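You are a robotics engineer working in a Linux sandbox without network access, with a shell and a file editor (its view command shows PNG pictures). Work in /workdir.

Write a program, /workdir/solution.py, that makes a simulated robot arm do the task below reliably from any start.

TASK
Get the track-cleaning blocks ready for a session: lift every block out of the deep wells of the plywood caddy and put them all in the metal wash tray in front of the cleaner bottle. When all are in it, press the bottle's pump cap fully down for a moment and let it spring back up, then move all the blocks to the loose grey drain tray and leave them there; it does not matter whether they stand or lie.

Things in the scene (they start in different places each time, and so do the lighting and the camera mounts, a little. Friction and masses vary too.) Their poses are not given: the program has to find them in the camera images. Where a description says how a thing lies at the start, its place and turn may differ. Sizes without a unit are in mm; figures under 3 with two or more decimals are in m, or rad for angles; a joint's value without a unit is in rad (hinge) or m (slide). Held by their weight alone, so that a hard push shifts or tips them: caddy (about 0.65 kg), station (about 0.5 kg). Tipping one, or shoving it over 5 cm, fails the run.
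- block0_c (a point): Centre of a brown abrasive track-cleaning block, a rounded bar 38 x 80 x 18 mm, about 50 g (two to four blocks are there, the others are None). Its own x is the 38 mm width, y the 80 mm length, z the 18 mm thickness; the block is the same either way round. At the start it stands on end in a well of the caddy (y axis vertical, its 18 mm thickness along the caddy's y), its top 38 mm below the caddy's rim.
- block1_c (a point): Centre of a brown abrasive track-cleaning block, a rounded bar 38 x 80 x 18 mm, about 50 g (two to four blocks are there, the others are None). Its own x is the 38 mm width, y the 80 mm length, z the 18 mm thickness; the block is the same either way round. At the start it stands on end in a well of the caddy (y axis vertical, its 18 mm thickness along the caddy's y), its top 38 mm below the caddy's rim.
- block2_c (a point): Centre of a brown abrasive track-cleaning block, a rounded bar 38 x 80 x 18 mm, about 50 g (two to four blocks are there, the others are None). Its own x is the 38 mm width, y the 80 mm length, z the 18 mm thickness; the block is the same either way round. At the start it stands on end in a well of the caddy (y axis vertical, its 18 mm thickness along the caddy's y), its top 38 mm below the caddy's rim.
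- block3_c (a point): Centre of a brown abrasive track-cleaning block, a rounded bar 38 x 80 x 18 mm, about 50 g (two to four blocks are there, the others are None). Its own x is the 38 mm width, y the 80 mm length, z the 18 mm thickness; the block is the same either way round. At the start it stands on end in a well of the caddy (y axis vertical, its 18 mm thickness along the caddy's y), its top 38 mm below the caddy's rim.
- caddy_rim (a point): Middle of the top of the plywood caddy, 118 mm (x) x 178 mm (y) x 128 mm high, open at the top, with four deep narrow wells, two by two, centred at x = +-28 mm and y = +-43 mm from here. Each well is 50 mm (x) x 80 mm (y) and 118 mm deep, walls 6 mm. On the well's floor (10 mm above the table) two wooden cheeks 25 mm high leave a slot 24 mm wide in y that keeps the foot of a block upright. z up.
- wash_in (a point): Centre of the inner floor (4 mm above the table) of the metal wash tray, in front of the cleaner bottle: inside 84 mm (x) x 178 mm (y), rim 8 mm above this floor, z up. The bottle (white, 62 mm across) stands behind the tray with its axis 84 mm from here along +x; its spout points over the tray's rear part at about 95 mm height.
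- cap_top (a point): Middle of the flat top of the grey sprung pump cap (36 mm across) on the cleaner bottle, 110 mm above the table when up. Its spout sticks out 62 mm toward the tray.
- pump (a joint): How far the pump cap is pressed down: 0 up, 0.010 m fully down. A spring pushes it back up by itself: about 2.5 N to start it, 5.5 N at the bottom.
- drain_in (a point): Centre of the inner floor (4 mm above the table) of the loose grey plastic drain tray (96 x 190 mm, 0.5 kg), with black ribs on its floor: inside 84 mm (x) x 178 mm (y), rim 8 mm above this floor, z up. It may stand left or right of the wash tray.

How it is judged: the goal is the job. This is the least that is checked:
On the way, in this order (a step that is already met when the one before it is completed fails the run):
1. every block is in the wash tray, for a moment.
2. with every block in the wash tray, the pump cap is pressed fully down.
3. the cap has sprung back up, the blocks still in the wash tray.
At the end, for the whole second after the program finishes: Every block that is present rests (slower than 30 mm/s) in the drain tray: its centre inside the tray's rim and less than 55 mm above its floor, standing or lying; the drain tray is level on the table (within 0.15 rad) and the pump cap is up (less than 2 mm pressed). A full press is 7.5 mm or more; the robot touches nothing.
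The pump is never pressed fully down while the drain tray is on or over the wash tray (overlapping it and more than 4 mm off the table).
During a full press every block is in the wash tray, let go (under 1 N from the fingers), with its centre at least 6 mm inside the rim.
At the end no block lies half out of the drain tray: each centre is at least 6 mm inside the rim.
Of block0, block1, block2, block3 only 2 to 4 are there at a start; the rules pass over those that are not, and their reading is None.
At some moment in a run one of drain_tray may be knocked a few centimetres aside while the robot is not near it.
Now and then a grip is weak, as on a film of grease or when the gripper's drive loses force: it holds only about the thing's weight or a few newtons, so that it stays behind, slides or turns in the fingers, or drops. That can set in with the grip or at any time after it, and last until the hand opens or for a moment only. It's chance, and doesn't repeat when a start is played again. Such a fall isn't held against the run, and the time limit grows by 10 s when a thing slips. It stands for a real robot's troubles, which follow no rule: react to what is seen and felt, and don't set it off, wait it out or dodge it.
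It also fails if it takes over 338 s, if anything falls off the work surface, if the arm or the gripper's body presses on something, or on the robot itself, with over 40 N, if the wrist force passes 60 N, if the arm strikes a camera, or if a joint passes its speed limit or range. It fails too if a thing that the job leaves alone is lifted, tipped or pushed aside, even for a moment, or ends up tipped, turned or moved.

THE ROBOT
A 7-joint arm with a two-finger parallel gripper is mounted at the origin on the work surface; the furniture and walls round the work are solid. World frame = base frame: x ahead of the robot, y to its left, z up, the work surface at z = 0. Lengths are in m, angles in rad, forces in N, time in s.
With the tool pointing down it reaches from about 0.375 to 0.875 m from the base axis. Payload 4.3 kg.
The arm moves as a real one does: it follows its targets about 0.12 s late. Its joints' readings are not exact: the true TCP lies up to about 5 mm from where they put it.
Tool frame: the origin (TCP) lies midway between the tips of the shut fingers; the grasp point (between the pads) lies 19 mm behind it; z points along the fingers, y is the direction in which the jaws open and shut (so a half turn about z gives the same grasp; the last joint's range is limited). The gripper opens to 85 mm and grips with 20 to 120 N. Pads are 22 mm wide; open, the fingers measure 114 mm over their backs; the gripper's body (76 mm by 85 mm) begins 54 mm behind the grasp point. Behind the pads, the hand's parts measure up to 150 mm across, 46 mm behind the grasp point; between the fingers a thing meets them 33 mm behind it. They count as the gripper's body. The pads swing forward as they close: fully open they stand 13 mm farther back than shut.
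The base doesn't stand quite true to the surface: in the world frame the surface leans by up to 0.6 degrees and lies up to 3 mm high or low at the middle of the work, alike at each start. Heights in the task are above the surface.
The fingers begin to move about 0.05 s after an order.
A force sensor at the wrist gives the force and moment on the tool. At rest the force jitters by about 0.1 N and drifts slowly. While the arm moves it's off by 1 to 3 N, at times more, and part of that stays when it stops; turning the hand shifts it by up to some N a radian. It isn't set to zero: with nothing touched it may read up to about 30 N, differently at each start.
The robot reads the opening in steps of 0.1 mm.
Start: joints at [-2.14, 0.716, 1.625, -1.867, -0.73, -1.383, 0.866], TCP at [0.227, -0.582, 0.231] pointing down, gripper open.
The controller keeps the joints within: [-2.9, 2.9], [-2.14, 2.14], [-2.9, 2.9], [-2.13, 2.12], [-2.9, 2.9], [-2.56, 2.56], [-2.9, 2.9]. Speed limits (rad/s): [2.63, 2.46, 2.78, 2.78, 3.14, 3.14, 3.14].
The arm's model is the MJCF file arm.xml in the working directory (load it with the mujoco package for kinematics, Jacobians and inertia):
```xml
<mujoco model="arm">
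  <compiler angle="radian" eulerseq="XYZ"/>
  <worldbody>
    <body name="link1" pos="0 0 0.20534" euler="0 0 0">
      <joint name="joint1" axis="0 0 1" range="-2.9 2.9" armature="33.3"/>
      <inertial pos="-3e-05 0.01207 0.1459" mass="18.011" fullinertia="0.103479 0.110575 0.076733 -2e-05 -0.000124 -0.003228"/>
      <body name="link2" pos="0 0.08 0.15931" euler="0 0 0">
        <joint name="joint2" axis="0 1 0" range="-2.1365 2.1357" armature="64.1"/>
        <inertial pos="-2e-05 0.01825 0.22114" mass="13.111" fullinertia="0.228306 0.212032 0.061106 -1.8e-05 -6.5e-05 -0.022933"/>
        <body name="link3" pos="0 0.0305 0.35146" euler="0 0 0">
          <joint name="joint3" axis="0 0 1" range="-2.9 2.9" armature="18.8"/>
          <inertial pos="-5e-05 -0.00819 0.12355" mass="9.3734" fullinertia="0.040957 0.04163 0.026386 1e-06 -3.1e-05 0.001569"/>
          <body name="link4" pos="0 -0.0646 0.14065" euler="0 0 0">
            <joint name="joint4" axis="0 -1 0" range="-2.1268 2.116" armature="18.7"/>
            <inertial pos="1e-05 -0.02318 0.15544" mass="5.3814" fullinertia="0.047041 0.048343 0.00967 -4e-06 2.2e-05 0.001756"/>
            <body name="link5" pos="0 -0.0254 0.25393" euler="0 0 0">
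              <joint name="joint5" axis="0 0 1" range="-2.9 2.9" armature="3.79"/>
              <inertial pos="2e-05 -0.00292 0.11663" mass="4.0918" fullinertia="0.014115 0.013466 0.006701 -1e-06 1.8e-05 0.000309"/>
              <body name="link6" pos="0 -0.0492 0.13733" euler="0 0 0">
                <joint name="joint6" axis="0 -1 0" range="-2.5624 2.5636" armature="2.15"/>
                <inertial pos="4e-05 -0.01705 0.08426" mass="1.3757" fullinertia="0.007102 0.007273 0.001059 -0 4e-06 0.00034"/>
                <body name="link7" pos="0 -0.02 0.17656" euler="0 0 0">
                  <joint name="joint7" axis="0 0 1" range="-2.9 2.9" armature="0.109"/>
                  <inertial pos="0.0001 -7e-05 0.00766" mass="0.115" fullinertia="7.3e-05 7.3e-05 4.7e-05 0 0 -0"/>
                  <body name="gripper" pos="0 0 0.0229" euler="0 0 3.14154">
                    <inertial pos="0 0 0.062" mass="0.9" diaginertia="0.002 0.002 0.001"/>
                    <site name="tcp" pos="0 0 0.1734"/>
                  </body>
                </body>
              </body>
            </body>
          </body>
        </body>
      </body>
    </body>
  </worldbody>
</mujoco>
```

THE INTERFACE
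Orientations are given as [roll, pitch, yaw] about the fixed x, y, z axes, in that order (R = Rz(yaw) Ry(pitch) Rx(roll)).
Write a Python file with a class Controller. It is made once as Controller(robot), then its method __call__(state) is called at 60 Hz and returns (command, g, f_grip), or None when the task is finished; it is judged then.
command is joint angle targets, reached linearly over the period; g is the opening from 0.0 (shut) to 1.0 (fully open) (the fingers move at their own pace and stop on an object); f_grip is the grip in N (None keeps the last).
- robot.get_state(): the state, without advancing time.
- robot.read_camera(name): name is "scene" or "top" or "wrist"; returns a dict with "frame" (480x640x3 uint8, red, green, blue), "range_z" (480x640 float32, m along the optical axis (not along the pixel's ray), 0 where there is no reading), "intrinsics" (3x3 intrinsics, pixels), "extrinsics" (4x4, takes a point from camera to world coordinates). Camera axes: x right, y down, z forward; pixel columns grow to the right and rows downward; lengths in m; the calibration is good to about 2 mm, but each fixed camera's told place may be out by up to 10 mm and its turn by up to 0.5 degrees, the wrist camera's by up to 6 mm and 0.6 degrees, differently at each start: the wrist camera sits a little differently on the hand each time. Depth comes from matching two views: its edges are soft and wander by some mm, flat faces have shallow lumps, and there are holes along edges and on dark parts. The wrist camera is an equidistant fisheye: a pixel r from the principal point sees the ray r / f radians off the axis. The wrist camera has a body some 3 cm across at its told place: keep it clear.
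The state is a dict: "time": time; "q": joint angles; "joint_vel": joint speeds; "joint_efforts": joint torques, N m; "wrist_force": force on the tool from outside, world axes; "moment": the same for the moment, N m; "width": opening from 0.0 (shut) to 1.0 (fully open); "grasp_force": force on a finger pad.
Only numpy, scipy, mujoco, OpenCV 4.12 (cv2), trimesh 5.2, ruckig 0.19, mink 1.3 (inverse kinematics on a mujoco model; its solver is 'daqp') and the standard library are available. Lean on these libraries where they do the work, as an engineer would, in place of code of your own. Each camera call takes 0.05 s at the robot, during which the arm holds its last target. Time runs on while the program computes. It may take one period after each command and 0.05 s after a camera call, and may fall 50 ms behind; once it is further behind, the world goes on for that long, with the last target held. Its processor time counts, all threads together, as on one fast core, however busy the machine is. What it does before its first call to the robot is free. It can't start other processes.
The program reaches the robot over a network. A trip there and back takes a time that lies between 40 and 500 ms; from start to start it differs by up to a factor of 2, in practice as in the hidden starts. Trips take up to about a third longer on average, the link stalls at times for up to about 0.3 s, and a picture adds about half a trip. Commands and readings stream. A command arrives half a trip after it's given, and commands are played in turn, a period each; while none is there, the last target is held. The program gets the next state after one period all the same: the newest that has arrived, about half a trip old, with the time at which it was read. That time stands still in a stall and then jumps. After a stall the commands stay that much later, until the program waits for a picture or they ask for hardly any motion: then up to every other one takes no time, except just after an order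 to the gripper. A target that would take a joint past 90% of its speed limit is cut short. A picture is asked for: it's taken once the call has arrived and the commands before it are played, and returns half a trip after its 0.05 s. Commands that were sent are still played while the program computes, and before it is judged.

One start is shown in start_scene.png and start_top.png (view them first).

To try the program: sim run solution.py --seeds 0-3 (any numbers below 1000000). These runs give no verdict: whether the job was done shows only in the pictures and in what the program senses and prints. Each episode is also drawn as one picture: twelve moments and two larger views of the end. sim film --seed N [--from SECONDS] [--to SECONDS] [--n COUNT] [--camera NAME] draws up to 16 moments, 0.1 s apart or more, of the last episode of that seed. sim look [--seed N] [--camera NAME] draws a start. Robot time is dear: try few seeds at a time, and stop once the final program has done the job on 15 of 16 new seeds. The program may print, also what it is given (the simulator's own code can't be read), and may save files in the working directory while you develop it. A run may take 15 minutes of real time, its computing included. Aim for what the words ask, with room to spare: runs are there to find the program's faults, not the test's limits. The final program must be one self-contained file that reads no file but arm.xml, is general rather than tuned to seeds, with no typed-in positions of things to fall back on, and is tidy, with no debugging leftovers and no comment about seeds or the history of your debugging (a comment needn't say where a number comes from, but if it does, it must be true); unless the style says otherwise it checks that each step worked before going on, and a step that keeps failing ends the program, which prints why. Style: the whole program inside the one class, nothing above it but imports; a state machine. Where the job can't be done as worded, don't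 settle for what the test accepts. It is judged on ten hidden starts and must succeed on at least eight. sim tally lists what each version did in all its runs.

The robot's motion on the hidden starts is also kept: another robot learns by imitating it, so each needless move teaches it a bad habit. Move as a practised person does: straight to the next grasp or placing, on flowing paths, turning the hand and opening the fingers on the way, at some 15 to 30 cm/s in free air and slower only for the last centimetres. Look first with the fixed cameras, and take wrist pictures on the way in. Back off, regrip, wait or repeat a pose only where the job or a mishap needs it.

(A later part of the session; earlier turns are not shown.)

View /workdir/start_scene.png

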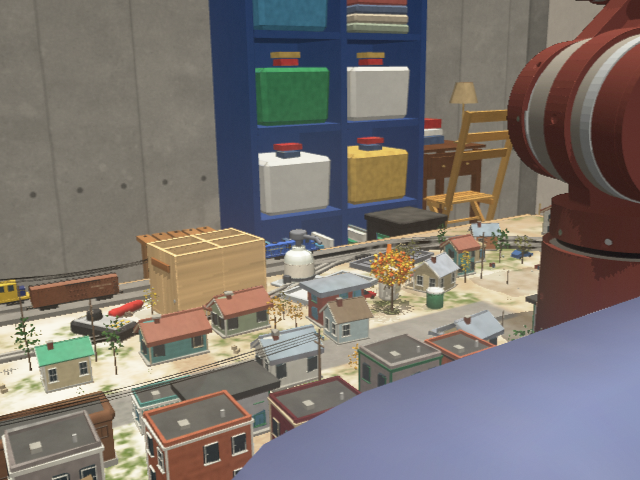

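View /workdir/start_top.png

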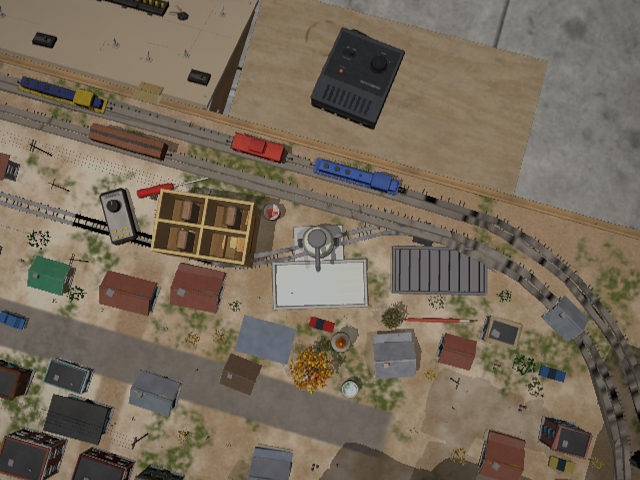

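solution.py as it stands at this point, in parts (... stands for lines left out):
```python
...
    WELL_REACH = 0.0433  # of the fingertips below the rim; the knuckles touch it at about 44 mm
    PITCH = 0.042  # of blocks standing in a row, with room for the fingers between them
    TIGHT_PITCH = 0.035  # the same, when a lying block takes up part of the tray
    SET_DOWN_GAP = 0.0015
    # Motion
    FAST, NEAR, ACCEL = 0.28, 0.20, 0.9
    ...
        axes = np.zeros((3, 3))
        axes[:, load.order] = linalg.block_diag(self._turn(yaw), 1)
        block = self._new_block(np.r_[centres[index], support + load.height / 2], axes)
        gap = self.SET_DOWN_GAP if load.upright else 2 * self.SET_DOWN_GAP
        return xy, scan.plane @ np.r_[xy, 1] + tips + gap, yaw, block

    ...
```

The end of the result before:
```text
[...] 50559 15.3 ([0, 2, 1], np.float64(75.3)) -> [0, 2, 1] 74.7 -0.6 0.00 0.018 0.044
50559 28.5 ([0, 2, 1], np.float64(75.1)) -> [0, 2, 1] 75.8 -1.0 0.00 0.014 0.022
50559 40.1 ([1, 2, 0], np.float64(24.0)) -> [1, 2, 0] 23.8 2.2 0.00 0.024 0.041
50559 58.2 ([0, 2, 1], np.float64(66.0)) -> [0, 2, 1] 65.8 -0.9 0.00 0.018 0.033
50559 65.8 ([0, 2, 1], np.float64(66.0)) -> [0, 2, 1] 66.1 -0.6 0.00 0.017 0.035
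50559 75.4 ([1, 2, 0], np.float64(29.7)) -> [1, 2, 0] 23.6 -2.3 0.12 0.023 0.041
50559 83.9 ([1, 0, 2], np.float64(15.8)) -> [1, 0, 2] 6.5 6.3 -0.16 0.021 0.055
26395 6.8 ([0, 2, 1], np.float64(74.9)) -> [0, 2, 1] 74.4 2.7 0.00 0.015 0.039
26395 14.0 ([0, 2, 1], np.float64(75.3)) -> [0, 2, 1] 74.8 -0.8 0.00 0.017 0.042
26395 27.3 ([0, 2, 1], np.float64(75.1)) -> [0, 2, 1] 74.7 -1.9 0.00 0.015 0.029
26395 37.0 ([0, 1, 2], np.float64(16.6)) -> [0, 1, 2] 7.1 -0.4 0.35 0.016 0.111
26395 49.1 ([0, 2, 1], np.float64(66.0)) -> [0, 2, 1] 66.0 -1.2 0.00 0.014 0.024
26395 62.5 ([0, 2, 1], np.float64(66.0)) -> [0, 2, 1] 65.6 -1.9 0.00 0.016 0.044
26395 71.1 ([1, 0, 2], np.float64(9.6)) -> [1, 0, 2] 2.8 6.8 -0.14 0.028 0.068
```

```bash
cd /workdir; sed -i 's/SET_DOWN_GAP = 0.0015/SET_DOWN_GAP = 0.002/; s/else 2 \* self.SET_DOWN_GAP/else 1.5 * self.SET_DOWN_GAP/' solution.py; awk 'length>110{print FILENAME": "FNR}' solution.py; sed -n 1,420p solution.py
```

```bash
cd /workdir; sed -n '420,$p' solution.py
```

```text
from collections import deque
from itertools import product
from types import SimpleNamespace

import cv2
import mink
import mujoco
import numpy as np
from scipy import fft, linalg, ndimage


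class Controller:
    """Moves the blocks caddy -> wash tray, presses the pump, moves them on to the drain tray.

    A state machine: each state is a generator that yields once per control period and returns
    the name of the next state. The hand's pose is (x, y, z, yaw, lean, elbow): lean tips it from
    pointing down, about the jaw axis, and elbow is the angle of joint 3. A "site" is the caddy or
    a tray: a place, a turn and the table's z there. Heights are above the table unless called z.
    """

    DT = 1 / 60
    # Things (m)
    BLOCK = np.array([0.038, 0.080, 0.018])
    CADDY_RIM, WELL_FLOOR, CHEEK_TOP = 0.128, 0.010, 0.035
    WELLS = np.array([[x, y] for x in (-0.028, 0.028) for y in (-0.043, 0.043)])
    TRAY_FLOOR, TRAY_RIM, TRAY_HALF = 0.004, 0.012, np.array([0.042, 0.089])
    CAP_XY, CAP_TOP, PUMP_STROKE = np.array([0.084, 0.0]), 0.110, 0.010
    # Hand (m)
    OPENING = 0.085
    PAD_SIDE, PAD_HEEL = 0.011, -0.0505  # tool x of a pad's side, tool z of an open pad's rear face
    GRIP = 20.0  # N
    GRIP_DEPTH = 0.014  # of the fingertips below a block's top, where there is room
    WELL_OPENING = 0.027
    WELL_REACH = 0.0433  # of the fingertips below the rim; the knuckles touch it at about 44 mm
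    PITCH = 0.042  # of blocks standing in a row, with room for the fingers between them
    TIGHT_PITCH = 0.035  # the same, when a lying block takes up part of the tray
    SET_DOWN_GAP = 0.002
    # Motion
    FAST, NEAR, ACCEL = 0.28, 0.20, 0.9
    MAX_YAW = 2.1
    STICTION = np.array([0, 0, 0, 0.0022, 0, 0.0005, 0])  # lead (rad) for joints that stick when they reverse
    TURN_ARM = 0.16  # path length that counts for one radian of yaw, lean or elbow
    CLEAR = 0.140  # travelling height that clears the caddy and the bottle
    CELL = 0.001  # wrist height map
    MAX_MISHAPS, TIME_LIMIT = 10, 325.0

    def __init__(self, robot):
        self.robot = robot
        cv2.setNumThreads(1)
        self.model = mujoco.MjModel.from_xml_path("arm.xml")
        self.data = mujoco.MjData(self.model)
        self.arm = mink.Configuration(self.model)
        self.tool_task = mink.FrameTask("tcp", "site", position_cost=1.0, orientation_cost=0.5)
        self.elbow_task = mink.PostureTask(self.model, cost=[0, 0, 0.02, 0, 0, 0, 0])
        self.limits = [mink.ConfigurationLimit(self.model, min_distance_from_limits=0.04)]
        self.shapes = self._draw_shapes()
        self.rays = {}
        self.mount_error, self.tool_in_camera = np.zeros(3), None
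        self.forces = deque(maxlen=30)

        self.state = robot.get_state()
        self.arm.update(self.state["q"])
        tcp, rot = self._tool(self.state["q"])
        self.pose = np.r_[tcp, np.arctan2(rot[1, 0], rot[0, 0]), 0.0, self.state["q"][2]]
        self.opening = self.OPENING
        self.sites, self.background = {}, None
        self.source = self.target = None  # the sites the blocks are moved from and to
        self.table_z = 0.0
        self.clear_z = self.CLEAR  # lowest z of hand or load while travelling
        self.total = 0  # how many blocks there are
        self.blocks = []  # the blocks whose places are known, without the one in the hand
        self.epoch = 0  # goes up whenever blocks may have moved
        self.view = None  # where to look from next, if that is settled
        self.search = []  # views still to try for a missing block
        self.blocked = []  # centres of blocks for which there is no grasp at present
        self.grasps = []  # planned grasps, in order
        self.load = None  # the block in the hand
        self.mishaps = 0
        self.states = {"survey": self._survey, "look": self._look, "pick": self._pick,
                       "carry": self._carry, "place": self._place, "press": self._press}
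        self.running = self._survey()

    def __call__(self, state):
        self.state = state
        self.forces.append(np.array(state["wrist_force"]))
        before = self.arm.q.copy()
        while True:
            try:
                next(self.running)
                lead = self.STICTION * np.tanh((self.arm.q - before) / self.DT / 0.012)
                return self.arm.q + lead, self.opening / self.OPENING, self.GRIP
            except StopIteration as end:
                name = end.value
            if name in self.states and state["time"] > self.TIME_LIMIT:
                name = self._give_up("out of time")
            if name not in self.states:
                return None
            self.running = self.states[name]()

    # ------------------------------------------------------------------ states

    def _survey(self):
        """Calibrates the wrist camera and finds the sites from above, before the arm moves."""
        yield
        if not any(self._calibrate_wrist() for _ in range(3)):
            return self._give_up("the wrist camera does not see the finger pads")
        if not any(self._survey_sites() for _ in range(3)):
            return self._give_up("the caddy and the two trays were not all found")
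        self._begin_transfer("caddy", "wash")
        return "look"

    def _look(self):
        """Looks from the next view, then plans grasps, or ends the transfer if it is complete."""
        view, self.view = self.view or self._next_view(), None
        xy, height, yaw = view
        yield from self._travel(xy, max(self.table_z + height, self.clear_z + 0.025), yaw,
                                self.WELL_OPENING)
        scan = yield from self._observe()
        if not self.sites["caddy"].seen:
            return self._retry_look("the caddy is not where the top camera saw it", view)
        if not self._cap_is_up(scan):
            return self._retry_look("the pump cap has not sprung back", view)
        self.blocks = [b for b in self.blocks if b.seen == self.epoch or not self._well_seen(b)
                       or self._in_tray(b, self.target)]
        placed = sum(b.seen == self.epoch for b in self._placed())
        if placed >= self.total:
            return self._end_transfer()

        solid, self.grasps = self._obstacles(scan), []
        for block in self._strays():
            if not self._well_seen(block) or (self.grasps and not block.upright):
                break
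            if grasp := self._plan_grasp(scan, solid, block):
                self.grasps.append(grasp)
            elif not self.grasps:
                self.blocked.append(block.centre)
        if self.grasps:
            return "pick"
        if len(self.blocks) >= self.total and self.blocked and not self._strays():
            return self._give_up("a block lies where the fingers cannot get at it")
        if self._strays() or self.search:
            return "look"
        if len(self._placed()) == len(self.blocks) and self._bulk(scan) > self.total - 0.4:
            return self._end_transfer()
        return self._give_up(f"only {placed} of {self.total} blocks are in the "
                             f"{self.target.name} tray and no other can be found or reached")

    def _pick(self):
        """Goes to the next planned grasp and closes on the block."""
        grasp = self.grasps.pop(0)
        free = yield from self._travel(grasp.xy, grasp.z, grasp.yaw, grasp.opening, self._bumped,
                                       grasp.lean)
        if not (free and (yield from self._settle())):
            yield from self._ease_off()
            if self.pose[2] > grasp.z + 0.003:
                return self._recover("the hand met something on the way to a block", grasp.xy)
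        self.opening = 0.0
        size = grasp.load.size
        yield from self._until(lambda: self.state["grasp_force"] > self.GRIP / 2
                               or self._width() < size - 0.006, 1.0)
        if self.state["grasp_force"] < self.GRIP / 2 or abs(self._width() - size) > 0.006:
            yield from self._let_go(grasp.opening)
            return self._recover("the fingers did not get a firm hold", grasp.xy)
        self.load = grasp.load
        self.blocks = [b for b in self.blocks if np.linalg.norm(b.centre - grasp.centre) > 0.016]
        return "carry"

    def _carry(self):
        """Lifts the block and takes it over its place in the target tray."""
        tray, load = self.target, self.load
        spot, yaws = self._preferred_spot()
        yaw = min(yaws, key=yaws.get)
        stand_back = 0.0 if load.upright else 0.045  # a lying block would hide its place
        xy = self._to_world(tray, spot) - self._turn(yaw) @ [stand_back, 0]
        held = yield from self._travel(xy, self.clear_z + load.hang, yaw, watch=self._slipped)
        return "place" if held else self._lose_load()

    def _place(self):
        """Looks at the tray and the block in the hand, sets the block down and lets go."""
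        scan = yield from self._observe()
        if self._slipped():
            return self._lose_load()
        if self.target.name not in scan.sites:
            found = self._note_mishap(f"the {self.target.name} tray is not in sight")
            return "place" if found else "failed"
        self._measure_load(scan.picture)
        for _ in range(4):
            xy, z, yaw, block = self._plan_spot(scan)
            grip = self.state["grasp_force"]
            free = yield from self._travel(xy, z, yaw, lean=self.load.lean, watch=lambda: (
                self._slipped() or self._bumped() or abs(self.state["grasp_force"] - grip) > 10))
            if self._slipped():
                return self._lose_load()
            if free or self._bumped():
                break
            self._measure_load(self._picture("wrist"))  # the grip changed: the block may have slid
        if not (free and (yield from self._settle())):
            yield from self._ease_off()
        if self._slipped():
            return self._lose_load()
        yield from self._let_go(self.load.size + 0.008)
        self.load = None
        self.blocks.append(block)
        self._new_epoch()
        return "pick" if self.grasps else "look"

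    def _press(self):
        """Presses the pump cap to its stop with the shut fingers."""
        wash = self.sites["wash"]
        xy, top = self._to_world(wash, self.CAP_XY), wash.z + self.CAP_TOP
        rest = np.median(self.forces, axis=0)[2]

        def push():
            return self.state["wrist_force"][2] - rest

        bottom = top - self.PUMP_STROKE
        yield from self._travel(xy, bottom + 0.0007, wash.yaw, 0.0, lambda: push() > 12)
        yield from self._settle()
        yield from self._move([self._via(xy, bottom - 0.0008, self.pose[3:5], 0.004)],
                              lambda: push() > 8)
        yield from self._until(lambda: push() > 8, 0.25)
        depth = top - self._tool(self.state["q"])[0][2]
        if depth > 0.0085 and push() > 2.5:
            self._begin_transfer("wash", "drain")
            return "look"
        self._new_epoch()
        return self._retry_look("the pump cap did not go fully down", self._site_view(wash))

    # ------------------------------------------------------------------ transitions

    def _begin_transfer(self, source, target):
        self.source, self.target = self.sites[source], self.sites[target]
        self._new_epoch()
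        self.view = self._site_view(self.source)

    def _new_epoch(self):
        """Blocks may have moved: they count again only once they are seen again."""
        self.epoch += 1
        self.blocked = []
        start, way = self.source.xy, self.target.xy - self.source.xy
        stops = [(0.5, -0.03), (0.0, -0.03), (-0.4, -0.03), (0.1, 0.08), (0.7, 0.08),
                 (1.4, -0.03), (0.6, -0.11)]
        sweep = [(start + share * way + [ahead, 0], 0.23, 0.0) for share, ahead in stops]
        self.search = [self._site_view(self.target), *sweep, self._view_of(self.target.xy)]

    def _end_transfer(self):
        print(f"{self.state['time']:.1f} s: all {self.total} blocks are in the {self.target.name} tray")
        return "press" if self.target.name == "wash" else "done"

    @staticmethod
    def _give_up(why):
        print(f"Stopped: {why}")
        return "failed"

    def _note_mishap(self, what):
        """Counts a mishap; False once there have been too many to go on."""
        self.mishaps += 1
        print(f"{self.state['time']:.1f} s: {what}")
        if self.mishaps > self.MAX_MISHAPS:
            self._give_up(f"too many mishaps, the last being that {what}")
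        return self.mishaps <= self.MAX_MISHAPS

    def _retry_look(self, what, view):
        self.view = view
        return "look" if self._note_mishap(what) else "failed"

    def _recover(self, what, xy):
        """Drops all plans and starts looking afresh where things went wrong."""
        self.grasps = []
        self._new_epoch()
        return self._retry_look(what, self._view_of(xy))

    def _lose_load(self):
        self.load = None
        return self._recover("the block slipped from the fingers", self._tool(self.state["q"])[0][:2])

    def _next_view(self):
        """Over the next block to fetch; if there is none, over the target, then all around."""
        strays = self._strays()
        return self._view_of(strays[0].centre[:2]) if strays else self.search.pop(0)

    def _site_view(self, site):
        """A view of a site from the side that the hand comes from or is bound for."""
        if site.name == "caddy":
            return self._to_world(site, [-0.028, 0]), 0.20, site.yaw
        toward = self.pose[:2] if site is self.target else self.target.xy
        side = np.clip(self._to_local(site, toward)[1], -0.035, 0.035)
        return self._to_world(site, [-0.015, side]), 0.17, site.yaw

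    def _view_of(self, xy):
        caddy = self.sites["caddy"]
        if np.all(np.abs(self._to_local(caddy, xy)) < [0.059, 0.089]):
            return xy - self._turn(caddy.yaw) @ [0.04, 0], 0.22, caddy.yaw
        return xy - [0.03, 0], 0.21, 0.0

    # ------------------------------------------------------------------ planning grasps and places

    def _in_tray(self, block, tray):
        inside = np.abs(self._to_local(tray, block.centre[:2])) < self.TRAY_HALF - 0.009
        return inside.all() and block.centre[2] < self.TRAY_FLOOR + 0.05

    def _placed(self):
        return [block for block in self.blocks if self._in_tray(block, self.target)]

    def _strays(self):
        """Blocks still to fetch: the highest first, and of those the nearest to the target."""
        strays = [b for b in self.blocks if not self._in_tray(b, self.target)
                  and all(np.linalg.norm(b.centre - centre) > 0.016 for centre in self.blocked)]
        return sorted(strays, key=lambda b: (-round(b.top / 0.03),
                                             np.linalg.norm(b.centre[:2] - self.target.xy)))

    def _well_seen(self, block):
        """Whether a block is near enough to the wrist camera to plan a grasp on it."""
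        ahead, aside = (block.centre[:2] - self.pose[:2]) @ self._turn(self.pose[3])
        return -0.025 < ahead < 0.12 and abs(aside) < (0.13 if block.upright else 0.07)

    def _paint(self, grid, layer, corners, value):
        cells = (np.asarray(corners) - grid.low)[:, ::-1] / grid.cell
        cv2.fillConvexPoly(layer, cv2.convexHull(np.rint(cells).astype(np.int32)), value)

    def _outline(self, site, half, at=(0, 0)):
        return self._to_world(site, np.array([[1, 1], [1, -1], [-1, -1], [-1, 1]]) * half + at)

    def _footprint(self, block, margin):
        signs = np.array(list(product((-1, 1), repeat=3)))
        return block.centre[:2] + (signs * (self.BLOCK / 2 + margin)) @ block.axes[:2].T

    def _obstacles(self, scan):
        """Heights of what the hand must clear. Scenery that shows through a tray does not count."""
        ground = self.background
        zoom = ground.cell / scan.cell
        warp = np.c_[zoom * np.eye(2), (ground.low - scan.low)[::-1] / scan.cell]
        bulky = cv2.warpAffine(ground.bulky, warp, scan.surface.shape[::-1], flags=cv2.INTER_NEAREST)
        solid = np.maximum(np.where(scan.surface == -1, bulky, scan.surface), 0)
        known = np.zeros_like(solid)
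        for tray in (self.sites["wash"], self.sites["drain"]):
            self._paint(scan, known, self._outline(tray, self.TRAY_HALF + 0.006), self.TRAY_RIM)
            self._paint(scan, known, self._outline(tray, self.TRAY_HALF), self.TRAY_FLOOR)
        brown = self._is_brown(scan.colour) & (scan.height > 0.0155)
        brown = cv2.dilate(cv2.medianBlur(np.uint8(brown), 5), np.ones((11, 11), np.uint8)) > 0
        solid[(known > 0) & ~(brown & (scan.surface > 0.0155))] = 0
        self._paint(scan, known, self._outline(self.sites["wash"], [0.031, 0.006], [0.053, 0]), self.CAP_TOP)
        self._paint(scan, known, self._outline(self.sites["caddy"], [0.059, 0.089]), self.CADDY_RIM)
        for well in self.WELLS:
            self._paint(scan, known, self._outline(self.sites["caddy"], [0.025, 0.04], well), self.CHEEK_TOP)
        for block in sorted(self.blocks, key=lambda b: b.top):
            if block.upright or not block.found:
                self._paint(scan, known, self._footprint(block, -0.001), block.top)
        return np.maximum(solid, known)

    @staticmethod
    def _patch(x0, x1, y0, y1, step=0.005):
        """Points that cover a rectangle, edges included."""
        x, y = (np.linspace(a, b, int(np.ceil((b - a) / step)) + 1) for a, b in ((x0, x1), (y0, y1)))
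        return np.stack(np.meshgrid(x, y), axis=-1).reshape(-1, 2)

    def _setback(self, opening):
        """How far behind the TCP the fingertips stand at an opening."""
        return 0.013 * (opening / self.OPENING) ** 3

    def _hand_floor(self, scan, solid, xy, yaw, opening, lean=0.0):
        """The lowest fingertip height at which the hand clears all obstacles, for each xy."""
        jaw, palm = opening / 2, 0.073 - self._setback(opening)
        # slices of one half of the hand: half its thickness, its span in y, heights above the tips
        parts = [(0.011, jaw, jaw + 0.008, [0.0, 0.02]), (0.008, jaw + 0.008, jaw + 0.0145, [0.005]),
                 (0.020, 0.0, jaw + 0.020, [0.036]), (0.015, jaw + 0.020, jaw + 0.033, [0.043]),
                 (0.015, 0.044, 0.057, [0.058]), (0.015, 0.057, 0.068, [0.075]),
                 (0.038, 0.0, 0.043, [palm, 0.10, 0.13])]
        slices = [(self._patch(-half, half, y0, y1) * [1, side], rise) for half, y0, y1, rises in parts
                  for rise in (rises if lean else rises[:1]) for side in (-1, 1)]
        slices.append((self._patch(0.06, 0.10, -0.02, 0.02, 0.01), palm + 0.052))  # wrist camera
        points = np.vstack([np.c_[patch, np.full(len(patch), rise)] for patch, rise in slices])
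        points[:, ::2] = points[:, ::2] @ self._turn(lean)
        under = self._sample(scan, solid, xy[:, None] + points[:, :2] @ self._turn(yaw).T)
        return (under - points[:, 2]).max(axis=1)

    def _plan_grasp(self, scan, solid, block):
        """The best collision-free grasp on a block, or None. Takes the block out of `solid`."""
        local = self._to_local(self.sites["caddy"], block.centre[:2])
        if block.upright and block.top < 0.097 and np.all(np.abs(local) < [0.053, 0.083]):
            return self._well_grasp(scan, block)
        without = solid.copy()
        self._paint(scan, without, self._footprint(block, 0.002), self.TRAY_FLOOR)
        for margin, leans in product((2, 0), ([0.0], [-0.25, 0.25], [-0.5, 0.5])):
            grown = cv2.dilate(without, np.ones((2 * margin + 1,) * 2, np.uint8))
            options = [o for lean in leans for o in self._grasp_options(scan, grown, block, lean)]
            if options:
                solid[:] = without
                return min(options, key=lambda option: option.cost)
        return None

    def _grasp_options(self, scan, solid, block, lean):
        """The best place to grip along the block, for each way of turning and opening the hand."""
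        down, normal, face = self._upper_face(block)
        middle = face[:2] if block.upright else block.centre[:2]
        for across in {0, 1, 2} - {down}:
            size, length = self.BLOCK[across], self.BLOCK[3 - across - down]
            axis = block.axes[:, across]
            shifts = np.arange(-4, 5) / 4 * max(length / 2 - 0.011, 0.0)
            for yaw in np.arctan2(axis[1], axis[0]) + np.pi * np.arange(-1.5, 2):
                ahead = self._turn(yaw)[:, 0]
                wrist_straight = np.hypot(*middle) < 0.58 and lean * ahead @ middle < -0.15
                if abs(yaw) > self.MAX_YAW or wrist_straight:
                    continue
                xy = middle + np.outer(shifts, ahead)
                top = face[2] - (xy - face[:2]) @ normal[:2] / normal[2]
                for slack in (0.010, 0.006):
                    opening = min(size + slack + abs(axis[2]) * 0.015, self.OPENING)
                    floor = self._hand_floor(scan, solid, xy, yaw, opening, lean) + 0.002
                    depth = np.minimum(top - floor, self.GRIP_DEPTH)
                    cost = (-3 * depth - 2 * (opening - size) + 0.4 * np.abs(shifts) + 1.2 * size
                            + 0.05 * abs(axis[2]) + 0.006 * abs(yaw - self.pose[3]))
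                    cost[depth < 0.004] = np.inf
                    i = int(np.argmin(cost))
                    if np.isfinite(cost[i]):
                        tcp = top[i] - depth[i] - self._setback(size)
                        hang = tcp - block.bottom + abs(lean) * (length / 2 + abs(shifts[i]))
                        yield SimpleNamespace(
                            xy=xy[i] - ahead * np.sin(lean) * self._setback(size),
                            z=scan.plane @ np.r_[xy[i], 1] + tcp, yaw=yaw, lean=lean,
```

```text
                            z=scan.plane @ np.r_[xy[i], 1] + tcp, yaw=yaw, lean=lean,
                            opening=opening, cost=cost[i], centre=block.centre,
                            load=self._new_load(across, down, -shifts[i], hang))

    def _well_grasp(self, scan, block):
        """A fingertip grasp in a well, as deep as the knuckles allow above the caddy's rim."""
        caddy = self.sites["caddy"]
        local = self._to_local(caddy, self._upper_face(block)[2][:2])
        well = self.WELLS[np.argmin(np.linalg.norm(self.WELLS - local, axis=1))]
        offset = np.clip(local - well, [-0.004, -0.010], [0.004, 0.010])
        tips = self.CADDY_RIM - self.WELL_REACH + min(0.4 * abs(offset[1]), 0.0015)
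        xy = self._to_world(caddy, well + offset)
        return SimpleNamespace(xy=xy, z=scan.plane @ np.r_[(xy + caddy.xy) / 2, 1] + tips,
                               yaw=caddy.yaw, lean=0.0, opening=self.WELL_OPENING, centre=block.centre,
                               load=self._new_load(2, 1, 0.0, tips - self.WELL_FLOOR))

    def _new_load(self, across, down, ahead, hang):
        """A held block: which of its axes lie across the jaws and down, and where its foot is."""
        order = [3 - across - down, across, down]
        length, size, height = self.BLOCK[order]
        return SimpleNamespace(order=order, length=length, size=size, height=height,
                               ahead=ahead, hang=hang, lean=0.0, upright=down == 1)

    def _measure_load(self, picture):
        """Updates how the block hangs, as it may have slid or turned, from its top and front faces."""
        tcp, rot = self._tool_at(picture)
        z = picture.points[..., 2]
        near = picture.sound & (z > max(tcp[2] - 0.1, self.table_z + 0.015)) & (z < tcp[2] + 0.042)
        points = (picture.points[near] - tcp) @ rot
        profile = points[(np.abs(points[:, 1]) < 0.004) & (np.abs(points[:, 0]) < 0.085), ::2]
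        cells = tuple(np.int32((profile.T + 0.15) / 0.002))
        filled = np.zeros((150, 150), np.uint8)
        filled[cells] = 1
        labels = cv2.connectedComponents(cv2.dilate(filled, np.ones((2, 2))))[1][cells]
        gripped = np.linalg.norm(profile - [0, -0.008], axis=1) < 0.018
        if gripped.sum() < 30:
            self.load.hang += 0.003
            return
        profile = profile[labels == np.bincount(labels[gripped]).argmax()]

        def sharpness(angle):
            turned = profile @ self._turn(angle)
            return sum((np.convolve(np.bincount(np.int32((v - v.min()) / 0.0005)), np.ones(3)) ** 2).sum()
                       for v in turned.T)

        tilt = max(np.arange(-0.78, 0.79, 0.02), key=sharpness)
        x, z = (profile @ self._turn(tilt)).T
        top = np.median(z[z < np.percentile(z, 2) + 0.002])
        front = np.median(x[x > np.percentile(x, 99) - 0.002])
        along, across, down = self.load.order
        if z.max() - top > self.load.height + 0.01 or front - x.min() > self.load.length + 0.01:
            down = along  # it has swung round by a quarter turn
        load = self.load = self._new_load(across, down, 0.0, 0.0)
        load.lean = float(np.clip(-tilt, -0.35, 0.35)) if abs(tilt) > 0.07 else 0.0
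        left = tilt + load.lean
        load.ahead, load.hang = self._turn(left) @ [front - load.length / 2, top + load.height]
        load.hang += abs(np.sin(left)) * (load.length / 2 - 0.003)

    def _preferred_spot(self):
        """Where in the target tray the load should go, and the hand's yaws with their costs.

        Standing blocks fill a row from the far end, so that none is carried over another;
        a lying one goes lengthwise into the near end.
        """
        tray, load = self.target, self.load
        near = np.sign(self._to_local(tray, self.source.xy)[1])
        x = -0.011 if tray.name == "wash" else 0.0  # clear of the spout
        if load.upright:
            standing = sum(block.upright for block in self._placed())
            pitch = self.PITCH if standing == len(self._placed()) else self.TIGHT_PITCH
            y, square = min(pitch * standing - 0.017 * self.total, 0.068), load.size < load.length
        else:
            y, square = 0.044, load.size > load.length
        yaws = {}
        for turn in np.pi / 6 * np.arange(-4, 5):
            askew = abs(np.sin(turn) if square else np.cos(turn))
            if abs(tray.yaw + turn) < self.MAX_YAW:
                yaws[tray.yaw + turn] = 0.07 * np.sqrt(askew) + 0.012 * abs(tray.yaw + turn - self.pose[3])
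        return np.array([x, near * y]), yaws

    def _plan_spot(self, scan):
        """The hand's pose for letting go at the best free place, and the block as it will be there."""
        tray, load = self.target, self.load
        wish, yaws = self._preferred_spot()
        spots = wish + np.mgrid[-7:8, -36:37].reshape(2, -1).T * [0.005, 0.004]
        spots = spots[np.all(np.abs(spots) < [0.028 if load.upright else 0.022, 0.075], axis=1)]
        grown = cv2.dilate(self._obstacles(scan), np.ones((5, 5), np.uint8))
        foot = self._patch(-load.length / 2, load.length / 2, -load.size / 2, load.size / 2)
        centres = self._to_world(tray, spots)
        detour = np.linalg.norm((spots - wish) * [2, 1], axis=1)
        fall_cost = 30 if load.upright else 4
        best, least = None, np.inf
        for yaw in sorted(yaws, key=yaws.get):
            turn = self._turn(yaw)
            support = self._sample(scan, grown, centres[:, None] + foot @ turn.T).max(axis=1)
            cost = yaws[yaw] + detour + fall_cost * (support - self.TRAY_FLOOR)
            for batch in np.array_split(np.argsort(cost), len(cost) // 40):
                if cost[batch[0]] >= least:
                    break
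                xy = centres[batch] - turn @ [load.ahead, 0]
                rest = support[batch] + load.hang
                floor = self._hand_floor(scan, grown, xy, yaw, load.size + 0.008, load.lean)
                tips = np.maximum(rest, floor)
                regrip = np.minimum(rest, self.TRAY_FLOOR + load.height - 0.005) if load.upright else rest
                total = cost[batch] + 3 * fall_cost * np.maximum(floor - regrip, 0)
                i = int(np.argmin(total))
                if total[i] < least:
                    best, least = (xy[i], tips[i], yaw, batch[i], support[batch[i]]), total[i]
        xy, tips, yaw, index, support = best
        axes = np.zeros((3, 3))
        axes[:, load.order] = linalg.block_diag(self._turn(yaw), 1)
        block = self._new_block(np.r_[centres[index], support + load.height / 2], axes)
        gap = self.SET_DOWN_GAP if load.upright else 1.5 * self.SET_DOWN_GAP
        return xy, scan.plane @ np.r_[xy, 1] + tips + gap, yaw, block

    def _bulk(self, scan):
        """How many blocks' worth of matter is in the target tray, for a heap that hides some."""
        inside = np.zeros_like(scan.height)
        self._paint(scan, inside, self._outline(self.target, self.TRAY_HALF), 1)
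        heights = scan.height[(inside > 0) & (scan.height > 0.015) & (scan.height < 0.09)]
        return (heights - self.TRAY_FLOOR).sum() * scan.cell ** 2 / self.BLOCK.prod()

    def _cap_is_up(self, scan):
        """False only if the cap is in view and is seen to be down."""
        wash = self.sites["wash"]
        top = self._to_world(wash, self.CAP_XY + self._patch(-0.008, 0.008, -0.008, 0.008, 0.002))
        heights = self._sample(scan, scan.height, top)
        heights = heights[heights > 0.08]
        return "wash" not in scan.sites or len(heights) < 30 or np.median(heights) > self.CAP_TOP - 0.004

    # ------------------------------------------------------------------ geometry

    @staticmethod
    def _turn(yaw):
        c, s = np.cos(yaw), np.sin(yaw)
        return np.array([[c, -s], [s, c]])

    def _to_world(self, frame, xy):
        return frame.xy + np.asarray(xy) @ self._turn(frame.yaw).T

    def _to_local(self, frame, xy):
        return (np.asarray(xy) - frame.xy) @ self._turn(frame.yaw)

    def _tool(self, q):
        self.data.qpos[:] = q
        mujoco.mj_kinematics(self.model, self.data)
        return self.data.site_xpos[0].copy(), self.data.site_xmat[0].reshape(3, 3).copy()

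    # ------------------------------------------------------------------ motion

    def _set_pose(self, pose):
        self.pose = pose
        target = mink.SE3.from_rotation_and_translation(
            mink.SO3.from_rpy_radians(np.pi, pose[4], pose[3]), pose[:3])
        self.tool_task.set_target(target)
        self.elbow_task.set_target(np.full(7, pose[5]))
        for _ in range(2):
            speed = mink.solve_ik(self.arm, [self.tool_task, self.elbow_task], self.DT, "daqp",
                                  damping=1e-6, limits=self.limits)
            self.arm.integrate_inplace(speed, self.DT)

    @staticmethod
    def _via(xy, z, turn, speed, blend=0.0):
        """A waypoint, the speed on the way to it, and how far before it the corner is rounded."""
        return np.r_[xy, z, turn, 0.0], speed, blend

    def _plan_path(self, vias, soft_start, soft_end):
        """Poses, one per period, along the waypoints with rounded corners, from rest to rest.

        A soft start or end tapers the speed over some centimetres, so that the arm keeps to the line.
        """
        scale = np.repeat([1, self.TURN_ARM], 3)
        knots, legs = [self.pose * scale], []
        for pose, speed, blend in vias:
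            if np.linalg.norm(pose * scale - knots[-1]) > 2e-4:
                knots.append(pose * scale)
                legs.append((speed, blend))
        if not legs:
            return self.pose[None]
        lengths = np.linalg.norm(np.diff(knots, axis=0), axis=1)
        heads = np.diff(knots, axis=0) / lengths[:, None]
        points, caps, used = [knots[0][None]], [[0.0]], 0.0
        for i, (speed, blend) in enumerate(legs):
            last = i == len(legs) - 1
            cut = 0.0 if last else min(blend, 0.98 * (lengths[i] - used), 0.7 * lengths[i + 1])
            count = int((lengths[i] - used - cut) / 0.001) + 2
            points.append(np.linspace(points[-1][-1], knots[i + 1] - cut * heads[i], count + 1)[1:])
            caps.append(np.full(count, speed))
            if cut:
                t = np.linspace(0, 1, int(cut / 0.0005) + 3)[1:, None]
                points.append(knots[i + 1] + cut * (t ** 2 * heads[i + 1] - (1 - t) ** 2 * heads[i]))
                caps.append(np.linspace(speed, legs[i + 1][0], len(t)))
            used = cut
        points, speed = np.vstack(points), np.concatenate(caps)
        step = np.linalg.norm(np.diff(points, axis=0), axis=1)
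        tangent = np.diff(points, axis=0) / step[:, None]
        bend = np.linalg.norm(np.diff(tangent, axis=0), axis=1) / np.maximum(step[1:], 3e-4)
        speed[1:-1] = np.minimum(speed[1:-1], np.sqrt(self.ACCEL / (bend + 1e-6)))
        covered = np.r_[0, np.cumsum(step)]
        if soft_start:
            speed = np.minimum(speed, 0.025 + covered / 0.14)
        if soft_end:
            speed = np.minimum(speed, 0.010 + (covered[-1] - covered) / 0.2)
        speed[-1] = 0.0
        gain = 2 * self.ACCEL * covered
        rising = gain + np.minimum.accumulate(speed ** 2 - gain)
        falling = np.minimum.accumulate((speed ** 2 + gain)[::-1])[::-1] - gain
        speed = np.sqrt(np.maximum(np.minimum(rising, falling), 0))
        times = np.r_[0, np.cumsum(2 * step / (speed[1:] + speed[:-1]))]
        ticks = np.arange(-2 * self.DT, times[-1] + 4 * self.DT, self.DT)
        poses = np.column_stack([np.interp(ticks, times, column) for column in points.T])
        return ndimage.uniform_filter1d(poses, 7, axis=0, mode="nearest") / scale

    def _move(self, vias, watch=None, soft_start=False, soft_end=False):
        """Follows the waypoints. Stops short and returns False as soon as watch() is true."""
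        poses = self._plan_path(vias, soft_start, soft_end)
        for i, pose in enumerate(poses):
            if watch and watch():
                step = pose[:3] - self.pose[:3]
                if -step[2] > 3 * np.hypot(*step[:2]):
                    yield from self._ease_off()
                    return False
                ticks = np.linalg.norm(step) / (2 * self.ACCEL * self.DT ** 2)
                for at in i - 1 + np.cumsum(np.linspace(1, 0, int(ticks) + 2)[1:-1]):
                    self._set_pose(np.array([np.interp(at, np.arange(len(poses)), c) for c in poses.T]))
                    yield
                return False
            self._set_pose(pose)
            yield
        return True

    def _travel(self, xy, z, yaw, opening=None, watch=None, lean=0.0):
        """Up out of the work, across and down in one flow; the fingers move while they are clear."""
        here, turn = self.pose, np.array([yaw, lean])
        clear = self.clear_z + (self.load.hang if self.load else 0.0)
        rising, sinking = here[2] < clear - 0.015, z < clear - 0.005
        vias = []
        if np.linalg.norm(xy - here[:2]) > 0.003 or np.abs(turn - here[3:5]).max() > 0.05:
            if rising:
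                vias.append(self._via(here[:2], clear + 0.02, here[3:5], self.FAST, self._blend(here[:2])))
            if sinking:
                over = clear + 0.025 if rising else min(here[2], clear + 0.025)
                vias.append(self._via(xy, over, turn, self.FAST, self._blend(xy)))
        vias.append(self._via(xy, z, turn, self.NEAR if sinking else self.FAST))

        def step():
            if opening is not None and self.pose[2] > clear - 0.01:
                self.opening = opening
            return watch is not None and watch()

        return (yield from self._move(vias, step, rising, sinking))

    def _blend(self, xy):
        """How widely the corner above a place may be rounded: less beside the caddy or the bottle."""
        by_caddy = np.all(np.abs(self._to_local(self.sites["caddy"], xy)) < [0.12, 0.15])
        by_bottle = np.linalg.norm(self._to_local(self.sites["wash"], xy) - self.CAP_XY) < 0.06
        return 0.03 if by_caddy or by_bottle else 0.055

    def _settle(self):
        """Lets the arm catch up with its target; False if it meets something."""
        yield from self._until(lambda: self._arrived() or self._bumped(), 0.7)
        return not self._bumped()

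    def _ease_off(self):
        """Takes the target back up to where the lagging arm is, so that it presses no further."""
        rise = self._tool(self.state["q"])[0][2] + 0.0003 - self.pose[2]
        ticks = int(np.ceil(rise / 0.005))
        for _ in range(ticks):
            self._set_pose(self.pose + [0, 0, rise / ticks, 0, 0, 0])
            yield

    def _let_go(self, opening):
        self.opening = min(opening, self.OPENING)
        yield from self._until(lambda: abs(self._width() - self.opening) < 0.003, 0.8)

    def _until(self, test, timeout):
        """Holds the pose until test() is true; returns False if it isn't in time."""
        for _ in range(int(timeout / self.DT)):
            if test():
< truncated lines 280-389 >
...False
        self.mount_error = picture.place[:3, :3].T @ rot @ error
        return True

    # ------------------------------------------------------------------ finding the sites

    def _draw_shapes(self):
        """Templates on a 1 mm grid about each site's origin, one channel per feature layer."""
        x, y = np.mgrid[-130:131, -130:131].astype(float)

        def box(half_x, half_y, at_x=0, at_y=0):
            return (np.clip(half_x + 0.5 - np.abs(x - at_x), 0, 1)
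                    * np.clip(half_y + 0.5 - np.abs(y - at_y), 0, 1))

        def contrast(inside, outside):
            return inside / inside.sum() - outside / outside.sum()

        walls = box(59, 89) - sum(box(25, 40, *well) for well in 1000 * self.WELLS)
        floor, tray = box(42, 89), box(48, 95)
        ribs = sum(box(40, 2, 0, at) for at in range(-80, 81, 20))
        radius = np.hypot(x - 84, y)
        head = np.maximum(radius < 18, box(31, 5, 53))
        edge = floor - box(34, 81)
        apron = box(54, 101) - tray
        shapes = {
            "caddy": [contrast(walls, box(66, 96) - walls)],
            "tray": [contrast(tray - floor, edge + apron) / 2, contrast(edge, tray - floor + apron) / 2],
            "station": [contrast(head, (radius < 70) * (1 - head)) / 2,
                        contrast(1.0 * (radius < 28), floor * (1 - head)) / 4,
                        contrast(floor * (1 - head), (box(60, 107) - tray) * (x < 40)) / 4],
            "ribs": [contrast(ribs, floor - ribs), contrast(floor, box(60, 107) - tray) / 4],
        }
        return {name: np.dstack(layers).astype(np.float32) for name, layers in shapes.items()}

    def _match(self, grid, layers, shape, yaws, coarse=1, around=None, reach=0.0):
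        """Best place and turn of a template on the feature layers: (xy, yaw, score)."""
        image = cv2.merge([np.float32(layer) for layer in layers])
        cell, low = grid.cell * coarse, grid.low
        half = int(0.125 / cell)
        if around is not None:
            size = (2 * (half + int(np.ceil(reach / cell))) + 1) * coarse
            corner = np.rint((around - low) / grid.cell - (size - 1) / 2)
            image = cv2.warpAffine(image, np.c_[np.eye(2), -corner[::-1]], (size, size),
                                   flags=cv2.INTER_NEAREST)
            low = low + corner * grid.cell
        if coarse > 1:
            image = cv2.resize(image, None, fx=1 / coarse, fy=1 / coarse, interpolation=cv2.INTER_AREA)
            low = low + (coarse - 1) / 2 * grid.cell
        zoom = 0.001 / cell
        template = cv2.GaussianBlur(self.shapes[shape], (0, 0), 0.5 / zoom) / zoom ** 2
        padded = [fft.next_fast_len(n, real=True) for n in image.shape[:2]]
        spectra = [fft.rfft2(layer, padded) for layer in cv2.split(image)]
        scores, places = [], []
        for yaw in yaws:
            warp = cv2.getRotationMatrix2D((130, 130), np.degrees(yaw), zoom)
            warp[:, 2] += half - 130
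            turned = cv2.split(cv2.warpAffine(template, warp, (2 * half + 1,) * 2))
            summed = sum(a * fft.rfft2(b, padded).conj() for a, b in zip(spectra, turned))
            score = fft.irfft2(summed, padded)[:image.shape[0] - 2 * half, :image.shape[1] - 2 * half]
            i, j = np.unravel_index(np.argmax(score), score.shape)
            scores.append(score[i, j])
            places.append([self._peak(score[:, j]), self._peak(score[i])])
        best = int(np.argmax(scores))
        yaw = np.interp(self._peak(np.array(scores)), np.arange(len(yaws)), yaws)
        return low + (np.array(places[best]) + half) * cell, yaw, scores[best]

    @staticmethod
    def _peak(values):
        """Fractional index of the largest value."""
        i = int(np.argmax(values))
        if i in (0, len(values) - 1):
            return float(i)
        a, b, c = values[i - 1:i + 2]
        return i + 0.5 * (c - a) / max(2 * b - a - c, 1e-9)

    def _survey_sites(self):
        """Finds the three sites in the top picture and keeps its heights as the background."""
        picture = self._picture("top")
        grid = self._height_map(picture, picture.points[..., 2] < 0.3, (0.25, -0.62), (0.98, 0.62), 0.002)
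        height = cv2.medianBlur(grid.height, 3)
        colour = grid.colour.astype(np.float32) + 1
        light = np.log(colour.mean(axis=2))
        flat = np.abs(height - 0.005) < 0.015
        tint = (colour.max(axis=2) - colour.min(axis=2)) / colour.max(axis=2)
        grey = flat * np.clip(1.5 - tint / 0.15, 0, 1)
        lines = flat * np.clip(cv2.morphologyEx(light, cv2.MORPH_BLACKHAT, np.ones((1, 5))) / 0.4, 0, 1)
        layers = {
            "caddy": ("caddy", [np.abs(height - self.CADDY_RIM) < 0.025]),
            "wash": ("station", [np.abs(height - 0.1) < 0.025, height > 0.04, grey]),
            "drain": ("ribs", [lines, grey]),
        }
        for name, (shape, features) in layers.items():
            xy, yaw, _ = self._match(grid, features, shape, np.arange(-0.8, 0.81, 0.1), 2)
            xy, yaw, score = self._match(grid, features, shape, yaw + np.linspace(-0.1, 0.1, 9), 1, xy, 0.008)
            if score < 0.2:
                return False
            self.sites[name] = SimpleNamespace(name=name, xy=xy, yaw=yaw, z=0.0, seen=False)
        caddy = self.sites["caddy"]
        slot = self._patch(-0.01, 0.01, -0.004, 0.004, 0.002)
        self.total = sum(np.median(self._sample(grid, height, self._to_world(caddy, well + slot))) > 0.068
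                         for well in self.WELLS)
        grid.height = np.maximum(height, 0)
        self._paint(grid, grid.height, self._outline(caddy, [0.059, 0.089]), self.CHEEK_TOP + 0.005)
        grid.bulky = cv2.morphologyEx(grid.height * (grid.height > 0.05), cv2.MORPH_OPEN, np.ones((9, 9)))
        self.background = grid
        return True

    def _observe(self):
        """Scans with the wrist camera and updates the sites below it and the blocks."""
        tcp = self.pose[:3]
        yield from self._until(lambda: np.linalg.norm(self._tool(self.state["q"])[0] - tcp) < 0.04, 0.5)
        scan = self._scan()
        self.table_z = scan.plane @ np.r_[tcp[:2], 1]
        caddy = self.sites["caddy"]
        first, told = not caddy.seen, caddy.xy
        scan.sites = [site.name for site in self.sites.values()
                      if np.linalg.norm(site.xy - tcp[:2]) < 0.14 and self._refine_site(scan, site)]
        if first and caddy.seen:  # the top camera's error is much the same for all it saw
            for name in ("wash", "drain"):
                self.sites[name].xy = self.sites[name].xy + caddy.xy - told
            self.background.low = self.background.low + caddy.xy - told
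        found = self._find_blocks(scan)
        if first:
            in_wells = sum(np.linalg.norm(b.centre[:2] - caddy.xy) < 0.07 for b in found)
            self.total = max(self.total, in_wells)
        self._track_blocks(scan, found)
        self.clear_z = self.table_z + max([self.CLEAR] + [block.top + 0.025 for block in self.blocks])
        return scan

    def _scan(self):
        """A height map of what the wrist camera sees, without the hand and its load."""
        picture = self._picture("wrist")
        tcp = self._tool_at(picture)[0]
        ceiling = tcp[2] - 0.004 if self.load is None else tcp[2] - self.load.hang - 0.004
        keep = picture.sound & (picture.points[..., 2] < ceiling)
        reach = np.array([0.19, 0.26])
        centre = tcp[:2] + self._turn(self.pose[3]) @ [0.03, 0]
        scan = self._height_map(picture, keep, centre - reach, centre + reach, self.CELL)
        box = np.ones((5, 5), np.uint8)
        filled = np.where(scan.height == -1, cv2.morphologyEx(scan.height, cv2.MORPH_CLOSE, box), scan.height)
        scan.surface = cv2.morphologyEx(filled, cv2.MORPH_OPEN, box)  # without wires and poles
        scan.picture = picture
        return scan

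    def _refine_site(self, scan, site):
        """Updates a site's place, turn and table height from a wrist scan; False if not found."""
        height = scan.height
        if site.name == "caddy":
            shape, layers = "caddy", [np.abs(height - self.CADDY_RIM) < 0.005]
        else:
            shape = "tray"
            layers = [np.abs(height - self.TRAY_RIM) < 0.0045, np.abs(height - self.TRAY_FLOOR) < 0.002]
        reach, swing = (0.075, 0.5) if site.name == "drain" else (0.035, 0.15)
        yaws = site.yaw + np.arange(-swing, swing + 0.01, 0.05)
        xy, yaw, _ = self._match(scan, layers, shape, yaws, 3, site.xy, reach)
        fine = np.linspace(-0.03, 0.03, 5)
        elsewhere = site.seen and np.linalg.norm(xy - site.xy) > 0.006
        xy, yaw, score = self._match(scan, layers, shape, yaw + fine, 1, xy, 0.003)
        if elsewhere:  # a partly hidden site is taken to have moved only on clear evidence
            unmoved = self._match(scan, layers, shape, site.yaw + fine, 1, site.xy, 0.002)
            if score < 1.2 * unmoved[2] + 0.02:
                xy, yaw, score = unmoved
        area = self._to_world(SimpleNamespace(xy=xy, yaw=yaw), self._patch(-0.045, 0.045, -0.09, 0.09))
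        in_view = np.mean(np.abs(self._sample(scan, height, area)) < 0.02) if shape == "tray" else 1.0
        if score < 0.28 * max(in_view, 0.5):
            return False
        site.xy, site.yaw, site.z, site.seen = xy, yaw, scan.plane @ np.r_[xy, 1], True
        return True

    # ------------------------------------------------------------------ finding the blocks

    def _new_block(self, centre, axes):
        rise = np.abs(axes[2]) @ self.BLOCK / 2
        return SimpleNamespace(centre=centre, axes=axes, top=centre[2] + rise, bottom=centre[2] - rise,
                               upright=abs(axes[2, 1]) > 0.96, found=True, seen=self.epoch)

    def _upper_face(self, block):
        """The block's most nearly vertical axis, and the normal and centre of its face on top."""
        down = int(np.argmax(np.abs(block.axes[2])))
        normal = block.axes[:, down] * np.sign(block.axes[2, down])
        return down, normal, block.centre + normal * self.BLOCK[down] / 2

    def _track_blocks(self, scan, found):
        """Takes the blocks just found, and keeps those known before unless they are seen to be gone."""
        kept = []
        for block in self.blocks:
            if any(np.linalg.norm(block.centre - other.centre) < 0.017 for other in found):
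                continue
            down, _, middle = self._upper_face(block)
            sides = np.delete(block.axes * self.BLOCK, down, axis=1)
            face = middle + self._patch(-0.35, 0.35, -0.35, 0.35, 0.1) @ sides.T
            heights = self._sample(scan, scan.height, face[:, :2])
            if np.mean((heights > -0.02) & (heights < face[:, 2] - 0.008)) < 0.25:
                block.found = False
                if np.mean(heights > face[:, 2] - 0.004) > 0.4:
                    block.seen = self.epoch
                kept.append(block)
        room = self.total - len(found) - (self.load is not None)
        self.blocks = found + sorted(kept, key=lambda block: -block.seen)[:max(room, 0)]

    def _find_blocks(self, scan):
        """Blocks in any attitude, each recognised by the size and colour of its upper face."""
        smooth = cv2.medianBlur(scan.surface, 3)
        rough = cv2.blur(np.abs(smooth - cv2.blur(smooth, (3, 3))), (3, 3))
        slope = cv2.magnitude(cv2.Sobel(smooth, -1, 1, 0), cv2.Sobel(smooth, -1, 0, 1)) / (8 * scan.cell)
        seeds = ((smooth > 0.0145) & (rough < 0.0004) & (slope < 1.3)).astype(np.uint8)
        seeds = cv2.morphologyEx(seeds, cv2.MORPH_OPEN, np.ones((5, 5), np.uint8))
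        count, labels, stats, _ = cv2.connectedComponentsWithStats(seeds, connectivity=4)
        blocks = []
        for label in range(1, count):
            left, top, wide, tall, area = stats[label]
            if not 120 < area < 3400:
                continue
            corner = np.maximum([top - 5, left - 5], 0)
            window = np.s_[corner[0]:top + tall + 5, corner[1]:left + wide + 5]
            seed = labels[window] == label
            xy = scan.low + (np.moveaxis(np.indices(seed.shape), 0, -1) + corner) * scan.cell
            raw = scan.height[window]
            points = np.dstack([xy, np.where(np.abs(raw - smooth[window]) < 0.002, raw, smooth[window])])
            middle = points[seed].mean(axis=0)
            normal = np.linalg.eigh(np.cov(points[seed].T))[1][:, 0]
            normal *= np.sign(normal[2])
            off = np.abs((points - middle) @ normal)
            face = (cv2.dilate(seed.astype(np.uint8), np.ones((9, 9), np.uint8)) > 0) & (off < 0.0025)
            if not (np.mean(off[seed] < 0.0015) > 0.8 and self._is_new(points[seed])
                    and self._is_brown(np.median(scan.colour[window][seed], axis=0))):
                continue
            block = self._block_under(points[face], normal)
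            if block and all(np.linalg.norm(block.centre - b.centre) > 0.014 for b in blocks):
                blocks.append(block)
        return blocks

    @staticmethod
    def _is_brown(colour):
        red, green, blue = np.moveaxis(np.float32(colour) + 1, -1, 0)
        return (green > 0.69 * red) & (green < 0.97 * red) & (blue > 0.45 * red) & (blue < 0.86 * red)

    def _is_new(self, points):
        """Whether the points stand above what the top camera saw there at the start."""
        before = self._sample(self.background, self.background.height, points[:, :2])
        return np.median(points[:, 2] - before) > 0.005

    def _block_under(self, face, normal):
        """The block that has these points as a face, or None if no face is of their size."""
        if normal[2] > 0.995:  # a small face tells its tilt poorly
            normal = np.array([0.0, 0.0, 1.0])
        middle = face.mean(axis=0)
        span = linalg.null_space(normal[None])
        flat = (face - middle) @ span
        rect = cv2.minAreaRect(np.float32(flat * 1000))
        turn = self._turn(np.radians(rect[2]))
        spread, principal = np.linalg.eigh(np.cov(flat.T))
        if spread[1] > 2.5 * spread[0] and np.abs(principal[:, 0] @ turn).max() > 0.99:
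            turn = principal  # steadier than the bounding box, where the two agree
        low, high = (flat @ turn).min(axis=0), (flat @ turn).max(axis=0)
        order = np.argsort(high - low)
        short, long = (high - low)[order]
        for across, along, under in ((2, 0, 1), (2, 1, 0), (0, 1, 2)):
            if (-0.007 < short - self.BLOCK[across] < 0.005
                    and 0.62 * self.BLOCK[along] < long < self.BLOCK[along] + 0.006):
                axes = np.zeros((3, 3))
                axes[:, across], axes[:, along], axes[:, under] = *(span @ turn)[:, order].T, normal
                centre = middle + span @ turn @ (low + high) / 2 - normal * self.BLOCK[under] / 2
                block = self._new_block(centre, axes)
                if block.bottom > -0.008:
                    return block
        return None
```

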